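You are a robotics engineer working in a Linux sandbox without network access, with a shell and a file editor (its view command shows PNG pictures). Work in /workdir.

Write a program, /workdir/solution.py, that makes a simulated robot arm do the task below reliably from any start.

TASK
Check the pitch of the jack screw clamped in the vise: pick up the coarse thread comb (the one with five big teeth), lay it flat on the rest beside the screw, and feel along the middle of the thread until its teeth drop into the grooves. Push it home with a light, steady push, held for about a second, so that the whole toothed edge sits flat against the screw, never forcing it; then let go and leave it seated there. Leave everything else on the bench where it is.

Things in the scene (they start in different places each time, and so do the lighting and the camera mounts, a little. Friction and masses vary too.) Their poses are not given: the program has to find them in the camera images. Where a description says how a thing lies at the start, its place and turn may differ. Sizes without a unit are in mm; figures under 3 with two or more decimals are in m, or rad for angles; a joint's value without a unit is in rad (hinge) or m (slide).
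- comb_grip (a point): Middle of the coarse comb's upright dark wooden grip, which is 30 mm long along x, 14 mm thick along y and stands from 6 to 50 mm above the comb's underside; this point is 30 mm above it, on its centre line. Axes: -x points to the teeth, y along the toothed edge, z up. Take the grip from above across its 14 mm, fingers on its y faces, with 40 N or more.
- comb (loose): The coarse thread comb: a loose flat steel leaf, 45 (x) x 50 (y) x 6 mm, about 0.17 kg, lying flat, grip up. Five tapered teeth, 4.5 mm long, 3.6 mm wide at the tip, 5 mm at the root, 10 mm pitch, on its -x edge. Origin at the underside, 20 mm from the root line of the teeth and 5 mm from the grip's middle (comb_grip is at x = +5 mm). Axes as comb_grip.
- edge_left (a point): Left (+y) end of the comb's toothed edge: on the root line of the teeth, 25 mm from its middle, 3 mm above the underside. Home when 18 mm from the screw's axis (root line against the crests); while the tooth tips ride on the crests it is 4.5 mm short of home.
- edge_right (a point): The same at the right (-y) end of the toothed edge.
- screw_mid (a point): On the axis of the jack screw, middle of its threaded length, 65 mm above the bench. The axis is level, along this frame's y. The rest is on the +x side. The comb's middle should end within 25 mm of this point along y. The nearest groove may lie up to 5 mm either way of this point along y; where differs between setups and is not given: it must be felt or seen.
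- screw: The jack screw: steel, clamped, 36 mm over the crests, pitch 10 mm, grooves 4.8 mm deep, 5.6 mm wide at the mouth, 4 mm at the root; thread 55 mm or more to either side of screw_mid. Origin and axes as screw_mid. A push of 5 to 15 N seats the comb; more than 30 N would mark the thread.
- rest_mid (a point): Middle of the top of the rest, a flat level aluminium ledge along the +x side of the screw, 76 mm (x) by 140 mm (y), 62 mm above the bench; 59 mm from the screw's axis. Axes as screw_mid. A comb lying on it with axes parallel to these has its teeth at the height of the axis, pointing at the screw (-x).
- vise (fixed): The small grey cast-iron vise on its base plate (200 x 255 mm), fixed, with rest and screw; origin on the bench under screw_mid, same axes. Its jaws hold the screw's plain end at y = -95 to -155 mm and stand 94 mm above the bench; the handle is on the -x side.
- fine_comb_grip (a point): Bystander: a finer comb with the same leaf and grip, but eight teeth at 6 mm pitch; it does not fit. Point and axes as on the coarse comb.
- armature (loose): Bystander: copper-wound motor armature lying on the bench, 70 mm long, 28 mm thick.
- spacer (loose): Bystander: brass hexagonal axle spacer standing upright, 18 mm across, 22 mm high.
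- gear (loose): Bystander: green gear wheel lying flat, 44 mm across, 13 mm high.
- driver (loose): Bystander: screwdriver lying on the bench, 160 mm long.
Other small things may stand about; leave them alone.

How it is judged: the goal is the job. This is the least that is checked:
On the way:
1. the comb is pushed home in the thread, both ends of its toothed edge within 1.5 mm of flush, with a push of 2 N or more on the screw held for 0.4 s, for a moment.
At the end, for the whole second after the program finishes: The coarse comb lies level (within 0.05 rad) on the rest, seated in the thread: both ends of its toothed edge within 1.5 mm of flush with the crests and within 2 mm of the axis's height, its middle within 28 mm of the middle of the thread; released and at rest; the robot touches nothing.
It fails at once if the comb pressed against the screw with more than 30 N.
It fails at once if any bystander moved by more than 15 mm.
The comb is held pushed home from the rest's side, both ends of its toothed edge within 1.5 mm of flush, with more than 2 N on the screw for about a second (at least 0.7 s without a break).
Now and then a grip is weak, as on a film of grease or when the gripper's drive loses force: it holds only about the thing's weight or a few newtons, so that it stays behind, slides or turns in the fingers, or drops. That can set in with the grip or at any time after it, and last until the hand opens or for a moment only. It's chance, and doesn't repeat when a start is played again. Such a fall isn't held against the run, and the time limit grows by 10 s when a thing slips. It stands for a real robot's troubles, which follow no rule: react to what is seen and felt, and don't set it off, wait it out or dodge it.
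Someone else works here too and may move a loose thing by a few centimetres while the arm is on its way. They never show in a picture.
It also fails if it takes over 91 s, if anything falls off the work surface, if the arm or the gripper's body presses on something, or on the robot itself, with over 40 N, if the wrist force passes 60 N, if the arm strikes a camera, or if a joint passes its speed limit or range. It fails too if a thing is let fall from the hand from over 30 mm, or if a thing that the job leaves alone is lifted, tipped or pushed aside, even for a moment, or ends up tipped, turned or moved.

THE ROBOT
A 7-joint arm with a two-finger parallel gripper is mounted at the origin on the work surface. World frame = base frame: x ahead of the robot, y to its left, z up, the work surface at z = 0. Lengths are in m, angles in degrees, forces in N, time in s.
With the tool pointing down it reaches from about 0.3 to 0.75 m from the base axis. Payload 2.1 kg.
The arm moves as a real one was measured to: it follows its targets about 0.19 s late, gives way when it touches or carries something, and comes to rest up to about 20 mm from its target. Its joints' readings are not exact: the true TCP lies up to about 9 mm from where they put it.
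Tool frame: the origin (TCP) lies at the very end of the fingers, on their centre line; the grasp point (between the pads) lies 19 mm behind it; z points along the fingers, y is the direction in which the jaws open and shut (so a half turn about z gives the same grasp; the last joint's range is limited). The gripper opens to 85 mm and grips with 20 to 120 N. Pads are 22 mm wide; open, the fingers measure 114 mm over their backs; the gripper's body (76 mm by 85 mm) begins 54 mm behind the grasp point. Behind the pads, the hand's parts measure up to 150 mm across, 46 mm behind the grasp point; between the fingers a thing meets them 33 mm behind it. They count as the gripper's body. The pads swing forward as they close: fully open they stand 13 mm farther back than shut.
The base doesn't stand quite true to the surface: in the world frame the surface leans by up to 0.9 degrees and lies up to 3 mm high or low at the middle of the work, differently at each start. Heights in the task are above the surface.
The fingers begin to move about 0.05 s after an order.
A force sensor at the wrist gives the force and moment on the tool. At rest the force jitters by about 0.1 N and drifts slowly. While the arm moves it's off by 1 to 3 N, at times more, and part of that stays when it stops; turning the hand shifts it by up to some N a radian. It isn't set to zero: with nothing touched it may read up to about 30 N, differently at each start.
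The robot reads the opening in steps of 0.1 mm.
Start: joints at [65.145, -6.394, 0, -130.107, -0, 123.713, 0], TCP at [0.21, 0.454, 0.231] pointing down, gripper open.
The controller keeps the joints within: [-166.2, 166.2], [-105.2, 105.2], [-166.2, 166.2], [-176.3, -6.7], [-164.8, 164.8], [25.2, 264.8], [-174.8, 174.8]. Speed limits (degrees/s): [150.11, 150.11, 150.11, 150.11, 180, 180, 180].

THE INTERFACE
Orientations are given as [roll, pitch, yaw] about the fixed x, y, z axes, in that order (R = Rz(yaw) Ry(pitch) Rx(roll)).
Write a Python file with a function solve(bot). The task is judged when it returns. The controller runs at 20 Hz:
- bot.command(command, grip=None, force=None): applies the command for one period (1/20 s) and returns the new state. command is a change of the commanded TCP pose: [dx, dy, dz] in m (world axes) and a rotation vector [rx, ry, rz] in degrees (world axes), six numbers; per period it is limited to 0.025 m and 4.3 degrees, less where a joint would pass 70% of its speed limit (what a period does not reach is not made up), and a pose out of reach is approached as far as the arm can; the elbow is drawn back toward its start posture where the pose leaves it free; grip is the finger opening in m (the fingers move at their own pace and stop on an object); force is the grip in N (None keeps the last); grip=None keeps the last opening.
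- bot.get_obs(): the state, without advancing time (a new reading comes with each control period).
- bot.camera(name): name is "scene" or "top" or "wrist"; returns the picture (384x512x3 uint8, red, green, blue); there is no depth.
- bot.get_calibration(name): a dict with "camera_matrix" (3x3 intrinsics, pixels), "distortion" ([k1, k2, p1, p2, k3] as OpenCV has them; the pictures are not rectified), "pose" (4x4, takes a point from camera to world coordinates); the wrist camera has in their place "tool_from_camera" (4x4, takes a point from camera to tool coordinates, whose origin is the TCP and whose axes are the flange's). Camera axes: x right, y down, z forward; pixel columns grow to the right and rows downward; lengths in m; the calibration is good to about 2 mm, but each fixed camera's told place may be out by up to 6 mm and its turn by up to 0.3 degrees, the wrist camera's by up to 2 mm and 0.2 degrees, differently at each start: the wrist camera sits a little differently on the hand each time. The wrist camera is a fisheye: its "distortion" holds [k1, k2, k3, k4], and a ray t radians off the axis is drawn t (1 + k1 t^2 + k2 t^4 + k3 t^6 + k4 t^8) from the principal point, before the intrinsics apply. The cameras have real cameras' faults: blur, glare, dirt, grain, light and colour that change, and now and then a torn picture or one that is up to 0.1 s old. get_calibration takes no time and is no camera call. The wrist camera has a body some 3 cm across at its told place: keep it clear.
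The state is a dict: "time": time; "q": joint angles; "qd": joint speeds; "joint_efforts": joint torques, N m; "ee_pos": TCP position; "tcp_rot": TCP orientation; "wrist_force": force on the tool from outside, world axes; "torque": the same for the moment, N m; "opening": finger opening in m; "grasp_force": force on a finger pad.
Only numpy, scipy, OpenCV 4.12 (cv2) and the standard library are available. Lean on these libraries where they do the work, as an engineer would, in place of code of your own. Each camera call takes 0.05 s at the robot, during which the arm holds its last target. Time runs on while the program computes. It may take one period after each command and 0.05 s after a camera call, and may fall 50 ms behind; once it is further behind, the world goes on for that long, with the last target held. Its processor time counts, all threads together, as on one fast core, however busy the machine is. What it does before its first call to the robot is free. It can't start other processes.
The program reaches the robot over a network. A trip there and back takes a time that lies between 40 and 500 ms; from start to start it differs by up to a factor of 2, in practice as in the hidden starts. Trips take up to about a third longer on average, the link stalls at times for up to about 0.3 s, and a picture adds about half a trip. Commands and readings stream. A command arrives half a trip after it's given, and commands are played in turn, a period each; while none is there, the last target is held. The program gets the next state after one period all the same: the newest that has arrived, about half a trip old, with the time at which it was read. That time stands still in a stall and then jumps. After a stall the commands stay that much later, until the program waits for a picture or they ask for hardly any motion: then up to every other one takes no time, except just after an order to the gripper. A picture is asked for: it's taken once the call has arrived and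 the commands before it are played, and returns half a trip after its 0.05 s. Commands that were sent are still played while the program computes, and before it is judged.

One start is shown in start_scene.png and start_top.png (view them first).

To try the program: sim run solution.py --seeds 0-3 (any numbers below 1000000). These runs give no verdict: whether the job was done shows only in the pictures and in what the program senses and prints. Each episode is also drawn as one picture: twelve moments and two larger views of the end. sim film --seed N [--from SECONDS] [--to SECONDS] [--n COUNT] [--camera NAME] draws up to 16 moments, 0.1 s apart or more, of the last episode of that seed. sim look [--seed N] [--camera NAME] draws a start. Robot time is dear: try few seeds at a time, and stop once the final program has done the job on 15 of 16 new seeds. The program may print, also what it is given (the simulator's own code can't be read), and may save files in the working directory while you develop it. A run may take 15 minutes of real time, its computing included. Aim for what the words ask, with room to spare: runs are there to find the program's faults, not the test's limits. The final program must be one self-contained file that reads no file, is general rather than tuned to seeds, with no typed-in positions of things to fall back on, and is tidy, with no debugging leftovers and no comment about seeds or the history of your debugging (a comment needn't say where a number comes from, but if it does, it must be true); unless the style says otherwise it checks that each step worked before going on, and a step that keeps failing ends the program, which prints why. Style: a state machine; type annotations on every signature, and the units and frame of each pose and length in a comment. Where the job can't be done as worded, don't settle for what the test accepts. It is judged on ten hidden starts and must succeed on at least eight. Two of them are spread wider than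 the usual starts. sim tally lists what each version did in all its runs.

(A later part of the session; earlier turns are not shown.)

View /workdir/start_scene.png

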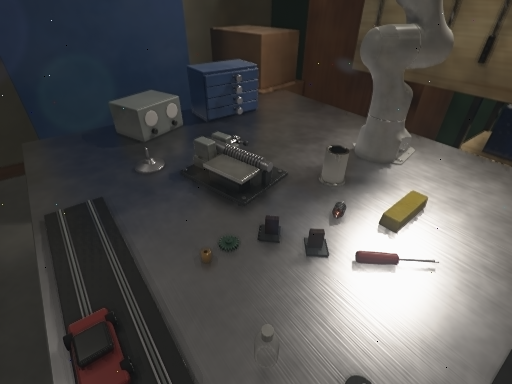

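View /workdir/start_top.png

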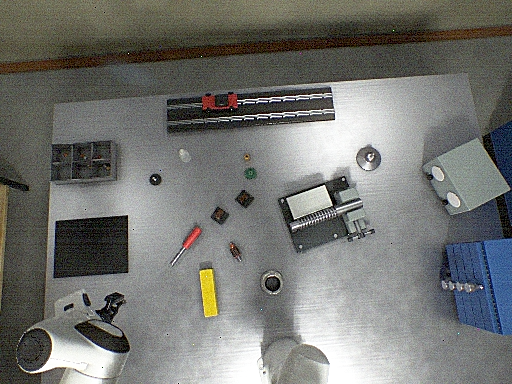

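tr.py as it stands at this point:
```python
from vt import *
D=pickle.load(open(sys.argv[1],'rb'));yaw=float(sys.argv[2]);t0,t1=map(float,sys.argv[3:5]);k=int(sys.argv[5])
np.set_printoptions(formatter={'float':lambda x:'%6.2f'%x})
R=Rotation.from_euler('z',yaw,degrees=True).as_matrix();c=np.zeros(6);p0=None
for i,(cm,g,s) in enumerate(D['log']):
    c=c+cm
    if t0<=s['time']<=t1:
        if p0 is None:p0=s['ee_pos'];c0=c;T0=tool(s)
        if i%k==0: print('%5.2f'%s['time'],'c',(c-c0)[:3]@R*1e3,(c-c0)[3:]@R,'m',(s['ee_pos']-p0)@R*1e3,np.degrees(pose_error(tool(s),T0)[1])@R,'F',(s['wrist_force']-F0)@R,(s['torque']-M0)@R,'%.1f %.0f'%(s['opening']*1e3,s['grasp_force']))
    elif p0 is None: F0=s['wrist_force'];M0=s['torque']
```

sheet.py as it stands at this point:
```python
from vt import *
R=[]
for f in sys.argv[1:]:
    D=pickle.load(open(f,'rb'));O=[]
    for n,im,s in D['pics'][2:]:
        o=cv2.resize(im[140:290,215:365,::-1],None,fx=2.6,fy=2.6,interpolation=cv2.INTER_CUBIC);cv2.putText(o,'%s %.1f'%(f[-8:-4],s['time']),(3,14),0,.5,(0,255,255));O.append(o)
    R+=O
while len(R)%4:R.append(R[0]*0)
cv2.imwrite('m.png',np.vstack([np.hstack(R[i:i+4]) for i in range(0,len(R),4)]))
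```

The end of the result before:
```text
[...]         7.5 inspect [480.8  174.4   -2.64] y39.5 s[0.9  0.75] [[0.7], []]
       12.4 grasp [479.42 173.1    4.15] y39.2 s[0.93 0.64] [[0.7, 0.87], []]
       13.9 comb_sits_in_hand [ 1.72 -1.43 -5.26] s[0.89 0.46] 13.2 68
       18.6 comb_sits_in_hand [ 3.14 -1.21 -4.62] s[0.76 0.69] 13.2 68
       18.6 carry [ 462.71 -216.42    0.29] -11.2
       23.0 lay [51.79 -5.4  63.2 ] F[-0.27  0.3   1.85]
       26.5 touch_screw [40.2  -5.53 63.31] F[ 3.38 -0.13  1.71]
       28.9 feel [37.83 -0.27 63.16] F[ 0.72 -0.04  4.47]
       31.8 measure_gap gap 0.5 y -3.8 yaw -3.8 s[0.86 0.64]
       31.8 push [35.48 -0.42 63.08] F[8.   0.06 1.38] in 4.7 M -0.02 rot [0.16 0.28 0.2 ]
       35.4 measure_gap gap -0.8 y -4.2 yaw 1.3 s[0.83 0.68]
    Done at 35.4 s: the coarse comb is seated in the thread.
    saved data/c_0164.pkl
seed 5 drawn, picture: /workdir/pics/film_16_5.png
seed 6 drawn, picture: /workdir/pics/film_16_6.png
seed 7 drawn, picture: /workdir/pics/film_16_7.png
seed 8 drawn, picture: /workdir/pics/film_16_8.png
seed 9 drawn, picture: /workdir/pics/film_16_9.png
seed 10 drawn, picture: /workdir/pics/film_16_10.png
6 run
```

```bash
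cd /workdir; python3 tr.py data/c_1213.pkl -109 8.7 14.2 3; echo; python3 tr.py data/c_1213.pkl -109 22.2 24.5 2;echo;  python3 tr.py data/c_9160.pkl 10 28.5 33 6; echo; python3 tr.py data/c_3517.pkl -120 8.8 17 5; python3 sheet.py data/c_1213.pkl data/c_3517.pkl data/c_9360.pkl
```

View /workdir/m.png

```text
 9.03 c [ -0.05  -0.01  -0.55] [  0.00   0.00   0.02] m [ -0.05  -0.05  -0.02] [ -0.00   0.00   0.00] F [  0.06  -0.26   0.15] [ -0.00  -0.01  -0.01] 52.0 0
 9.18 c [ -0.40  -0.07  -4.13] [  0.00   0.00   0.15] m [ -0.13  -0.06  -0.01] [  0.00   0.00   0.01] F [ -0.08  -0.19   0.08] [  0.01  -0.04  -0.02] 52.0 0
 9.28 c [ -0.96  -0.18 -10.06] [  0.00   0.00   0.37] m [ -0.23  -0.09  -0.06] [  0.01   0.00   0.03] F [  0.07  -0.24   0.12] [  0.00  -0.02  -0.02] 52.0 0
 9.47 c [ -1.69  -0.31 -17.68] [  0.00   0.00   0.64] m [ -0.93   0.05  -0.26] [  0.05   0.10   0.14] F [  0.21  -0.37   0.19] [  0.00  -0.03  -0.01] 52.0 0
 9.62 c [ -2.52  -0.47 -26.31] [  0.00   0.00   0.95] m [ -1.20   0.12  -1.17] [  0.07   0.14   0.19] F [  0.04  -0.15   0.26] [ -0.01  -0.04  -0.00] 52.0 0
 9.76 c [ -3.38  -0.63 -35.27] [  0.00   0.00   1.28] m [ -1.77   0.34  -3.64] [  0.14   0.18   0.28] F [  0.05  -0.04   0.62] [ -0.02  -0.02  -0.02] 52.0 0
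 9.93 c [ -4.21  -0.78 -43.90] [  0.00   0.00   1.59] m [ -2.71   0.31 -11.05] [  0.19   0.18   0.44] F [ -0.29  -0.19   0.27] [  0.01  -0.03  -0.01] 52.0 0
10.07 c [ -4.94  -0.92 -51.52] [  0.00   0.00   1.87] m [ -3.41  -0.07 -20.35] [  0.21   0.13   0.60] F [  0.33  -0.35   0.07] [ -0.01  -0.04  -0.01] 52.0 0
10.19 c [ -5.51  -1.02 -57.45] [  0.00   0.00   2.08] m [ -3.87  -0.54 -27.99] [  0.21   0.08   0.74] F [ -0.09  -0.20   0.05] [ -0.00  -0.01  -0.01] 52.0 0
10.37 c [ -5.85  -1.08 -61.03] [  0.00   0.00   2.21] m [ -4.45  -1.36 -38.73] [  0.22   0.02   0.95] F [  0.22  -0.49   0.04] [ -0.02  -0.03  -0.01] 52.0 0
10.52 c [ -5.92  -1.10 -61.77] [  0.00   0.00   2.24] m [ -4.78  -2.09 -46.66] [  0.22  -0.02   1.12] F [ -0.06  -0.85  -0.20] [ -0.03  -0.02  -0.00] 52.0 0
10.68 c [ -5.92  -1.10 -61.77] [  0.00   0.00   2.24] m [ -4.98  -2.81 -53.24] [  0.22  -0.05   1.29] F [  0.01  -0.37  -0.09] [  0.01  -0.01  -0.00] 52.0 0
10.82 c [ -5.92  -1.10 -61.77] [  0.00   0.00   2.24] m [ -4.99  -3.30 -57.05] [  0.20  -0.08   1.42] F [ -0.17  -0.34  -0.15] [ -0.00  -0.01  -0.00] 52.0 0
10.97 c [ -5.92  -1.10 -61.77] [  0.00   0.00   2.24] m [ -4.84  -3.52 -58.46] [  0.17  -0.09   1.52] F [ -0.05  -0.29  -0.06] [ -0.01  -0.01  -0.02] 52.0 0
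11.52 c [ -8.13   0.85 -60.88] [  0.49   0.42   2.23] m [ -4.64  -3.29 -58.56] [  0.16  -0.05   1.74] F [  0.03  -0.20  -0.08] [ -0.02  -0.02  -0.01] 52.0 0
11.67 c [-10.34   2.79 -59.98] [  0.99   0.83   2.22] m [ -4.68  -3.24 -58.56] [  0.17  -0.04   1.75] F [ -0.01  -0.14   0.01] [ -0.01  -0.03  -0.02] 52.0 0
11.82 c [-10.34   2.79 -59.98] [  0.99   0.83   2.22] m [ -6.80  -0.95 -57.69] [  0.68   0.32   1.78] F [  0.44  -0.60   0.13] [ -0.04  -0.04  -0.02] 52.0 0
11.96 c [-10.34   2.79 -59.98] [  0.99   0.83   2.22] m [ -8.95   0.81 -56.94] [  1.10   0.66   1.83] F [ -0.03  -0.32  -0.10] [ -0.04  -0.02  -0.01] 52.0 0
12.11 c [-10.34   2.79 -59.98] [  0.99   0.83   2.22] m [ -9.41   1.02 -56.84] [  1.15   0.75   1.84] F [ -0.05  -0.06   0.00] [ -0.04  -0.04  -0.03] 52.0 0
12.26 c [-10.34   2.79 -59.98] [  0.99   0.83   2.22] m [ -9.34   1.13 -56.83] [  1.15   0.76   1.88] F [  0.07  -0.27  -0.02] [ -0.04  -0.05  -0.02] 52.0 0
12.42 c [-10.34   2.79 -59.98] [  0.99   0.83   2.22] m [ -9.23   1.19 -56.86] [  1.15   0.77   1.93] F [  0.04  -0.15  -0.14] [ -0.04  -0.02  -0.03] 47.3 0
12.57 c [-10.34   2.79 -59.98] [  0.99   0.83   2.22] m [ -9.21   1.19 -56.89] [  1.14   0.78   1.97] F [  0.10  -0.32  -0.11] [ -0.04  -0.03  -0.01] 24.9 0
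12.71 c [-10.34   2.79 -59.98] [  0.99   0.83   2.22] m [ -9.62   1.94 -56.41] [  1.25   0.84   2.03] F [  0.47  -0.85  -2.22] [ -0.11  -0.08  -0.01] 13.2 68
12.87 c [-10.34   2.79 -59.55] [  0.99   0.83   2.22] m [ -9.60   1.79 -56.73] [  1.23   0.83   2.10] F [  0.22  -0.83   1.46] [ -0.10  -0.12  -0.02] 13.2 68
13.01 c [-10.34   2.79 -54.28] [  0.99   0.83   2.22] m [ -9.56   1.81 -56.79] [  1.22   0.83   2.13] F [  0.05  -0.42  -0.10] [ -0.03  -0.00  -0.02] 13.8 19
13.17 c [-10.34   2.79 -46.26] [  0.99   0.83   2.22] m [ -9.53   1.82 -56.80] [  1.22   0.84   2.17] F [  0.13  -0.57   0.33] [ -0.06  -0.07  -0.01] 13.8 17
13.31 c [-10.34   2.79 -39.61] [  0.99   0.83   2.22] m [ -9.58   1.89 -56.76] [  1.23   0.84   2.21] F [  0.29  -0.37  -1.55] [ -0.06  -0.07  -0.02] 13.8 17
13.45 c [-10.34   2.79 -37.98] [  0.99   0.83   2.22] m [-10.12   2.83 -55.54] [  1.36   0.89   2.23] F [  0.08  -0.38  -1.64] [ -0.09  -0.09  -0.01] 13.8 16
13.61 c [-10.34   2.79 -37.98] [  0.99   0.83   2.22] m [-11.88   5.40 -50.11] [  1.84   1.18   2.24] F [ -0.04  -0.62  -0.97] [ -0.12  -0.08  -0.03] 13.8 13
13.77 c [-10.34   2.79 -37.98] [  0.99   0.83   2.22] m [-13.50   7.81 -44.72] [  2.29   1.47   2.24] F [  0.15  -0.24  -1.13] [ -0.11  -0.04  -0.03] 13.7 16
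13.91 c [-10.34   2.79 -37.98] [  0.99   0.83   2.22] m [-13.78   8.26 -43.68] [  2.37   1.52   2.24] F [  0.07  -0.10  -0.67] [ -0.10  -0.04  -0.04] 13.7 16
14.06 c [-10.34   2.79 -37.98] [  0.99   0.83   2.22] m [-13.78   8.23 -43.71] [  2.37   1.53   2.24] F [  0.07  -0.04  -0.65] [ -0.09  -0.03  -0.04] 13.7 16

22.20 c [  0.00   0.00   0.00] [  0.00   0.00   0.00] m [  0.00   0.00   0.00] [  0.00   0.00   0.00] F [  0.20   0.77   0.27] [  0.03   0.00  -0.04] 52.0 0
22.28 c [  0.00   0.00   0.00] [  0.00   0.00   0.00] m [ -1.04   1.19  -0.09] [  0.23   0.17   0.01] F [ -0.14   0.31   0.30] [  0.02   0.02  -0.01] 52.0 0
22.40 c [  0.00   0.00   0.00] [  0.00   0.00   0.00] m [ -1.51   1.76  -0.51] [  0.30   0.23   0.02] F [  0.26   0.30   0.44] [  0.03   0.02  -0.01] 52.0 0
22.49 c [  0.00   0.00   0.00] [  0.00   0.00   0.00] m [ -1.61   1.89  -0.71] [  0.31   0.24   0.02] F [  0.31   0.29   0.42] [  0.03  -0.01  -0.02] 52.0 0
22.58 c [  0.00   0.00   0.00] [  0.00   0.00   0.00] m [ -1.66   1.96  -0.73] [  0.32   0.24   0.02] F [  0.47   0.29   0.33] [  0.01  -0.01  -0.02] 52.0 0
22.68 c [  0.00   0.00   0.00] [  0.00   0.00   0.00] m [ -1.65   2.02  -0.71] [  0.32   0.24   0.02] F [  0.31   0.20   0.36] [  0.01   0.00  -0.03] 52.0 0
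22.77 c [  0.00   0.00   0.00] [  0.00   0.00   0.00] m [ -1.67   2.04  -0.69] [  0.32   0.24   0.02] F [  0.30   0.32   0.18] [  0.03   0.01  -0.03] 44.9 0
22.89 c [  0.00   0.00   0.00] [  0.00   0.00   0.00] m [ -1.67   2.06  -0.69] [  0.32   0.24   0.02] F [  0.16   0.35   0.25] [  0.02  -0.01  -0.04] 27.5 0
23.00 c [  0.00   0.00   0.00] [  0.00   0.00   0.00] m [ -1.85   2.36  -0.47] [  0.37   0.26   0.03] F [  0.25  -0.05  -0.56] [ -0.07   0.01  -0.02] 13.2 68
23.10 c [  0.00   0.00   0.00] [  0.00   0.00   0.00] m [ -2.11   2.70  -0.53] [  0.39   0.28   0.04] F [  0.27  -0.06   0.96] [ -0.06  -0.03  -0.03] 13.2 68
23.20 c [  0.00   0.00   0.43] [  0.00   0.00   0.00] m [ -2.15   2.74  -0.51] [  0.40   0.28   0.04] F [  0.41  -0.01   0.51] [ -0.03  -0.01  -0.04] 13.2 68
23.30 c [  0.00   0.00   3.44] [  0.00   0.00   0.00] m [ -2.12   2.72  -0.57] [  0.39   0.28   0.04] F [  0.50   0.09   0.26] [  0.05  -0.08  -0.04] 13.7 29
23.39 c [  0.00   0.00   8.28] [  0.00   0.00   0.00] m [ -2.12   2.72  -0.58] [  0.39   0.28   0.04] F [  0.20   0.11   0.37] [  0.05  -0.01  -0.04] 13.7 26
23.50 c [  0.00   0.00  13.72] [  0.00   0.00   0.00] m [ -2.12   2.75  -0.55] [  0.40   0.28   0.03] F [  0.31   0.16   0.08] [  0.01  -0.02  -0.02] 13.7 26
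23.59 c [  0.00   0.00  18.56] [  0.00   0.00   0.00] m [ -2.18   2.79  -0.53] [  0.40   0.29   0.04] F [  0.44  -0.02  -1.28] [ -0.01  -0.03  -0.02] 13.7 26
23.69 c [  0.00   0.00  21.57] [  0.00   0.00   0.00] m [ -2.38   3.12  -0.28] [  0.44   0.30   0.04] F [  0.57  -0.09  -2.06] [ -0.02  -0.02  -0.02] 13.7 25
23.78 c [  0.00   0.00  22.00] [  0.00   0.00   0.00] m [ -3.10   4.23   0.57] [  0.55   0.38   0.04] F [  0.45   0.08  -2.44] [ -0.01  -0.01  -0.05] 13.7 25
23.90 c [  0.00   0.00  22.00] [  0.00   0.00   0.00] m [ -4.47   6.47   2.95] [  0.82   0.54   0.04] F [ -0.01   0.22  -1.89] [  0.01   0.02  -0.03] 13.7 25
23.98 c [  0.00   0.00  22.00] [  0.00   0.00   0.00] m [ -5.33   7.81   5.32] [  1.03   0.68   0.04] F [  0.44   0.24  -1.89] [  0.00  -0.00  -0.03] 13.7 25
24.09 c [  0.00   0.00  22.00] [  0.00   0.00   0.00] m [ -6.11   9.08   8.08] [  1.26   0.83   0.04] F [  0.55   0.29  -1.69] [ -0.04  -0.02  -0.03] 13.7 25
24.18 c [  0.00   0.00  22.00] [  0.00   0.00   0.00] m [ -6.51   9.65   9.36] [  1.37   0.90   0.04] F [  0.54   0.34  -1.47] [ -0.02  -0.02  -0.03] 13.7 25
24.30 c [  0.00   0.00  22.00] [  0.00   0.00   0.00] m [ -6.61   9.75   9.64] [  1.39   0.91   0.04] F [  0.43   0.13  -1.92] [ -0.03  -0.04  -0.05] 13.7 25

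28.62 c [  0.00   0.00  -0.70] [ -0.01   0.01  -0.04] m [ -0.07   0.02  -0.68] [ -0.00  -0.00   0.02] F [  0.06   0.16   0.19] [  0.00   0.03  -0.01] 13.7 24
28.93 c [  0.00   0.00  -2.80] [ -0.02   0.05  -0.17] m [  0.06  -0.09  -2.28] [ -0.02  -0.03   0.08] F [ -0.02   0.18   0.72] [  0.00   0.06  -0.01] 13.7 24
29.23 c [  0.00   0.00  -4.90] [ -0.04   0.09  -0.31] m [  0.32  -0.20  -2.33] [ -0.03  -0.08   0.13] F [ -0.29   0.29   2.06] [  0.03   0.14  -0.01] 13.7 24
29.51 c [ -2.40   0.18  -4.93] [ -0.04   0.16  -0.47] m [  0.70  -0.37  -2.39] [ -0.06  -0.16   0.16] F [ -0.75   0.40   3.07] [  0.03   0.16  -0.02] 13.7 24
29.82 c [ -4.80   0.39  -4.57] [ -0.04   0.25  -0.62] m [  0.93  -0.40  -2.56] [ -0.11  -0.23   0.05] F [ -0.40   0.49   3.99] [  0.04   0.10   0.00] 13.7 24
30.10 c [ -7.20   0.60  -3.99] [ -0.03   0.35  -0.74] m [  0.96  -0.36  -2.89] [ -0.15  -0.30  -0.05] F [  0.36   0.59   4.05] [  0.06  -0.07   0.02] 13.7 24
30.42 c [ -9.59   0.81  -3.39] [ -0.00   0.48  -0.83] m [  0.46  -0.46  -3.42] [ -0.17  -0.30  -0.18] F [  0.71   0.41   3.92] [  0.05  -0.19   0.03] 13.7 24
30.73 c [-11.88   1.07  -2.88] [  0.03   0.58  -0.89] m [ -1.09  -0.83  -4.38] [ -0.16  -0.16  -0.29] F [  1.03   0.58   3.51] [  0.04  -0.18   0.02] 13.7 24
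31.02 c [-14.11   1.41  -2.46] [  0.05   0.64  -0.92] m [ -2.55  -1.06  -5.28] [ -0.14  -0.02  -0.36] F [  0.68   0.20   3.33] [ -0.01  -0.18   0.02] 13.7 24
31.32 c [-16.39   1.80  -2.04] [  0.06   0.66  -0.93] m [ -4.30  -1.23  -6.19] [ -0.10   0.13  -0.41] F [  0.79  -0.07   3.52] [ -0.03  -0.20   0.02] 13.7 24
31.62 c [-18.66   2.21  -1.68] [  0.07   0.65  -0.93] m [ -6.66  -1.23  -6.25] [ -0.08   0.24  -0.45] F [  1.11   0.24   3.34] [ -0.09  -0.18   0.02] 13.7 24
31.88 c [-20.89   2.59  -1.38] [  0.07   0.61  -0.91] m [ -9.07  -0.99  -6.26] [ -0.05   0.31  -0.48] F [  0.68  -0.18   2.77] [ -0.11  -0.19   0.01] 13.7 24
32.22 c [-23.05   2.89  -1.32] [  0.07   0.57  -0.90] m [-10.35  -0.74  -6.24] [ -0.09   0.14  -0.49] F [  1.80  -0.32   2.37] [ -0.13  -0.42   0.03] 13.7 24
32.52 c [-24.97   3.17  -1.38] [  0.08   0.57  -0.88] m [-11.97  -0.68  -6.43] [ -0.12   0.07  -0.52] F [  1.42  -0.33   1.91] [ -0.17  -0.44   0.06] 13.7 24
32.82 c [-26.99   3.43  -1.56] [  0.09   0.59  -0.85] m [-14.23  -0.62  -6.62] [ -0.12   0.08  -0.56] F [  1.80  -0.77   1.93] [ -0.22  -0.40   0.04] 13.7 23

 9.22 c [ 11.77  -7.88  -3.16] [  0.00   0.00  -0.63] m [ -0.09  -0.10  -0.03] [ -0.00   0.00   0.01] F [ -0.02   0.03  -0.02] [  0.01   0.01   0.02] 52.0 0
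 9.45 c [ 17.59 -11.78  -4.71] [  0.00   0.00  -0.94] m [ -0.01   0.11  -0.29] [  0.07  -0.01  -0.08] F [ -0.14   0.12   0.12] [ -0.01   0.04   0.02] 52.0 0
 9.71 c [ 17.59 -11.78  -4.71] [  0.00   0.00  -0.94] m [  8.69  -3.47  -7.52] [  0.23  -0.06  -0.78] F [  0.25   0.26  -0.36] [ -0.01   0.01   0.02] 52.0 0
 9.97 c [ 17.59 -11.78  -4.71] [  0.00   0.00  -0.94] m [ 14.66  -8.13  -7.83] [  0.06  -0.12  -0.98] F [ -0.12   0.20  -0.36] [ -0.02  -0.00   0.02] 52.0 0
10.23 c [ 17.59 -11.78  -4.71] [  0.00   0.00  -0.94] m [ 14.58  -8.89  -6.38] [  0.05  -0.06  -0.99] F [ -0.03   0.13  -0.15] [ -0.00   0.01   0.03] 52.0 0
10.47 c [ 17.59 -11.78  -9.16] [  0.00   0.00  -0.94] m [ 14.71  -8.88  -6.76] [  0.04  -0.06  -0.99] F [ -0.06   0.12  -0.36] [ -0.00   0.02   0.00] 52.0 0
10.73 c [ 17.59 -11.78 -20.27] [  0.00   0.00  -0.94] m [ 14.69  -8.92  -7.17] [  0.03  -0.05  -0.99] F [ -0.07   0.21  -0.14] [ -0.01   0.01   0.01] 52.0 0
10.95 c [ 17.59 -11.78 -34.71] [  0.00   0.00  -0.94] m [ 15.34  -9.73  -9.49] [  0.03   0.02  -1.00] F [ -0.05   0.44   0.14] [ -0.00   0.01   0.00] 52.0 0
11.21 c [ 17.59 -11.78 -49.16] [  0.00   0.00  -0.94] m [ 17.62 -12.10 -16.43] [  0.02   0.10  -1.00] F [  0.03   0.23  -0.19] [ -0.01   0.01   0.01] 52.0 0
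11.46 c [ 17.59 -11.78 -60.27] [  0.00   0.00  -0.94] m [ 18.59 -12.99 -29.92] [  0.03   0.10  -1.00] F [ -0.02   0.60   0.14] [ -0.01  -0.01  -0.00] 52.0 0
11.71 c [ 17.59 -11.78 -64.71] [  0.00   0.00  -0.94] m [ 19.14 -13.35 -45.59] [  0.03   0.05  -1.00] F [  0.19  -0.11  -0.72] [ -0.02   0.03   0.02] 52.0 0
11.97 c [ 17.59 -11.78 -64.71] [  0.00   0.00  -0.94] m [ 19.80 -13.88 -57.09] [  0.02   0.00  -0.99] F [  0.10   0.30  -0.15] [  0.01   0.01   0.01] 52.0 0
12.12 c [ 17.59 -11.78 -64.71] [  0.00   0.00  -0.94] m [ 20.08 -14.08 -60.39] [  0.01  -0.02  -1.00] F [ -0.25  -0.11  -0.57] [  0.00  -0.01   0.02] 52.0 0
13.03 c [ 15.26 -11.09 -64.45] [  0.41   0.54  -0.54] m [ 20.11 -14.06 -61.11] [  0.01  -0.02  -1.00] F [  0.01   0.22   0.13] [ -0.00   0.02   0.00] 52.0 0
13.22 c [ 12.93 -10.41 -64.18] [  0.82   1.09  -0.15] m [ 20.09 -14.07 -61.09] [  0.01  -0.02  -1.00] F [  0.04   0.29  -0.08] [  0.01   0.03   0.02] 52.0 0
13.53 c [ 12.93 -10.41 -64.18] [  0.82   1.09  -0.15] m [ 14.57 -11.47 -59.47] [  0.77   0.89  -0.71] F [ -0.22   0.19  -0.10] [ -0.01   0.00   0.01] 52.0 0
13.77 c [ 12.93 -10.41 -64.18] [  0.82   1.09  -0.15] m [ 13.41 -11.35 -59.24] [  0.88   1.05  -0.58] F [  0.11   0.26  -0.39] [ -0.04  -0.01   0.00] 52.0 0
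13.97 c [ 14.95 -11.76 -65.49] [  0.77   1.11   0.21] m [ 13.63 -11.11 -59.26] [  0.88   1.05  -0.55] F [ -0.05   0.23  -0.39] [ -0.02  -0.03   0.00] 52.0 0
14.27 c [ 14.95 -11.76 -65.49] [  0.77   1.11   0.21] m [ 13.68 -11.11 -59.37] [  0.88   1.07  -0.49] F [ -0.09   0.07  -0.27] [ -0.04  -0.00   0.03] 52.0 0
14.52 c [ 14.95 -11.76 -65.49] [  0.77   1.11   0.21] m [ 14.99 -11.93 -61.29] [  0.86   1.06  -0.42] F [  0.13   0.28  -0.50] [ -0.04  -0.03   0.01] 52.0 0
14.73 c [ 14.95 -11.76 -65.49] [  0.77   1.11   0.21] m [ 15.20 -12.01 -61.52] [  0.85   1.06  -0.38] F [  0.04   0.32  -0.05] [ -0.01   0.00   0.01] 52.0 0
15.01 c [ 14.95 -11.76 -65.49] [  0.77   1.11   0.21] m [ 15.16 -12.03 -61.54] [  0.84   1.07  -0.33] F [ -0.00   0.22  -0.18] [ -0.03  -0.02   0.00] 42.5 0
15.28 c [ 14.95 -11.76 -65.49] [  0.77   1.11   0.21] m [ 14.75 -11.71 -61.04] [  0.92   1.14  -0.27] F [ -0.11   0.29  -1.53] [ -0.03  -0.02   0.00] 13.2 68
15.49 c [ 14.95 -11.76 -62.05] [  0.77   1.11   0.21] m [ 14.82 -11.83 -61.31] [  0.92   1.13  -0.24] F [  0.24  -0.20   0.73] [ -0.06  -0.10  -0.00] 13.2 68
15.74 c [ 14.95 -11.76 -49.19] [  0.77   1.11   0.21] m [ 14.86 -11.83 -61.34] [  0.91   1.13  -0.22] F [  0.25  -0.26   1.09] [ -0.09  -0.13  -0.00] 13.2 68
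16.02 c [ 14.95 -11.76 -43.49] [  0.77   1.11   0.21] m [ 14.82 -11.73 -61.17] [  0.92   1.14  -0.19] F [  0.01   0.11  -1.77] [ -0.03  -0.02   0.02] 13.2 68
16.27 c [ 14.95 -11.76 -43.49] [  0.77   1.11   0.21] m [ 12.70  -9.83 -55.28] [  1.25   1.53  -0.18] F [ -0.15   0.30  -1.46] [ -0.02  -0.02   0.02] 13.2 68
16.51 c [ 14.95 -11.76 -43.49] [  0.77   1.11   0.21] m [ 10.36  -7.86 -48.83] [  1.61   1.96  -0.16] F [  0.01   0.10  -1.45] [ -0.03  -0.04   0.00] 13.2 68
```

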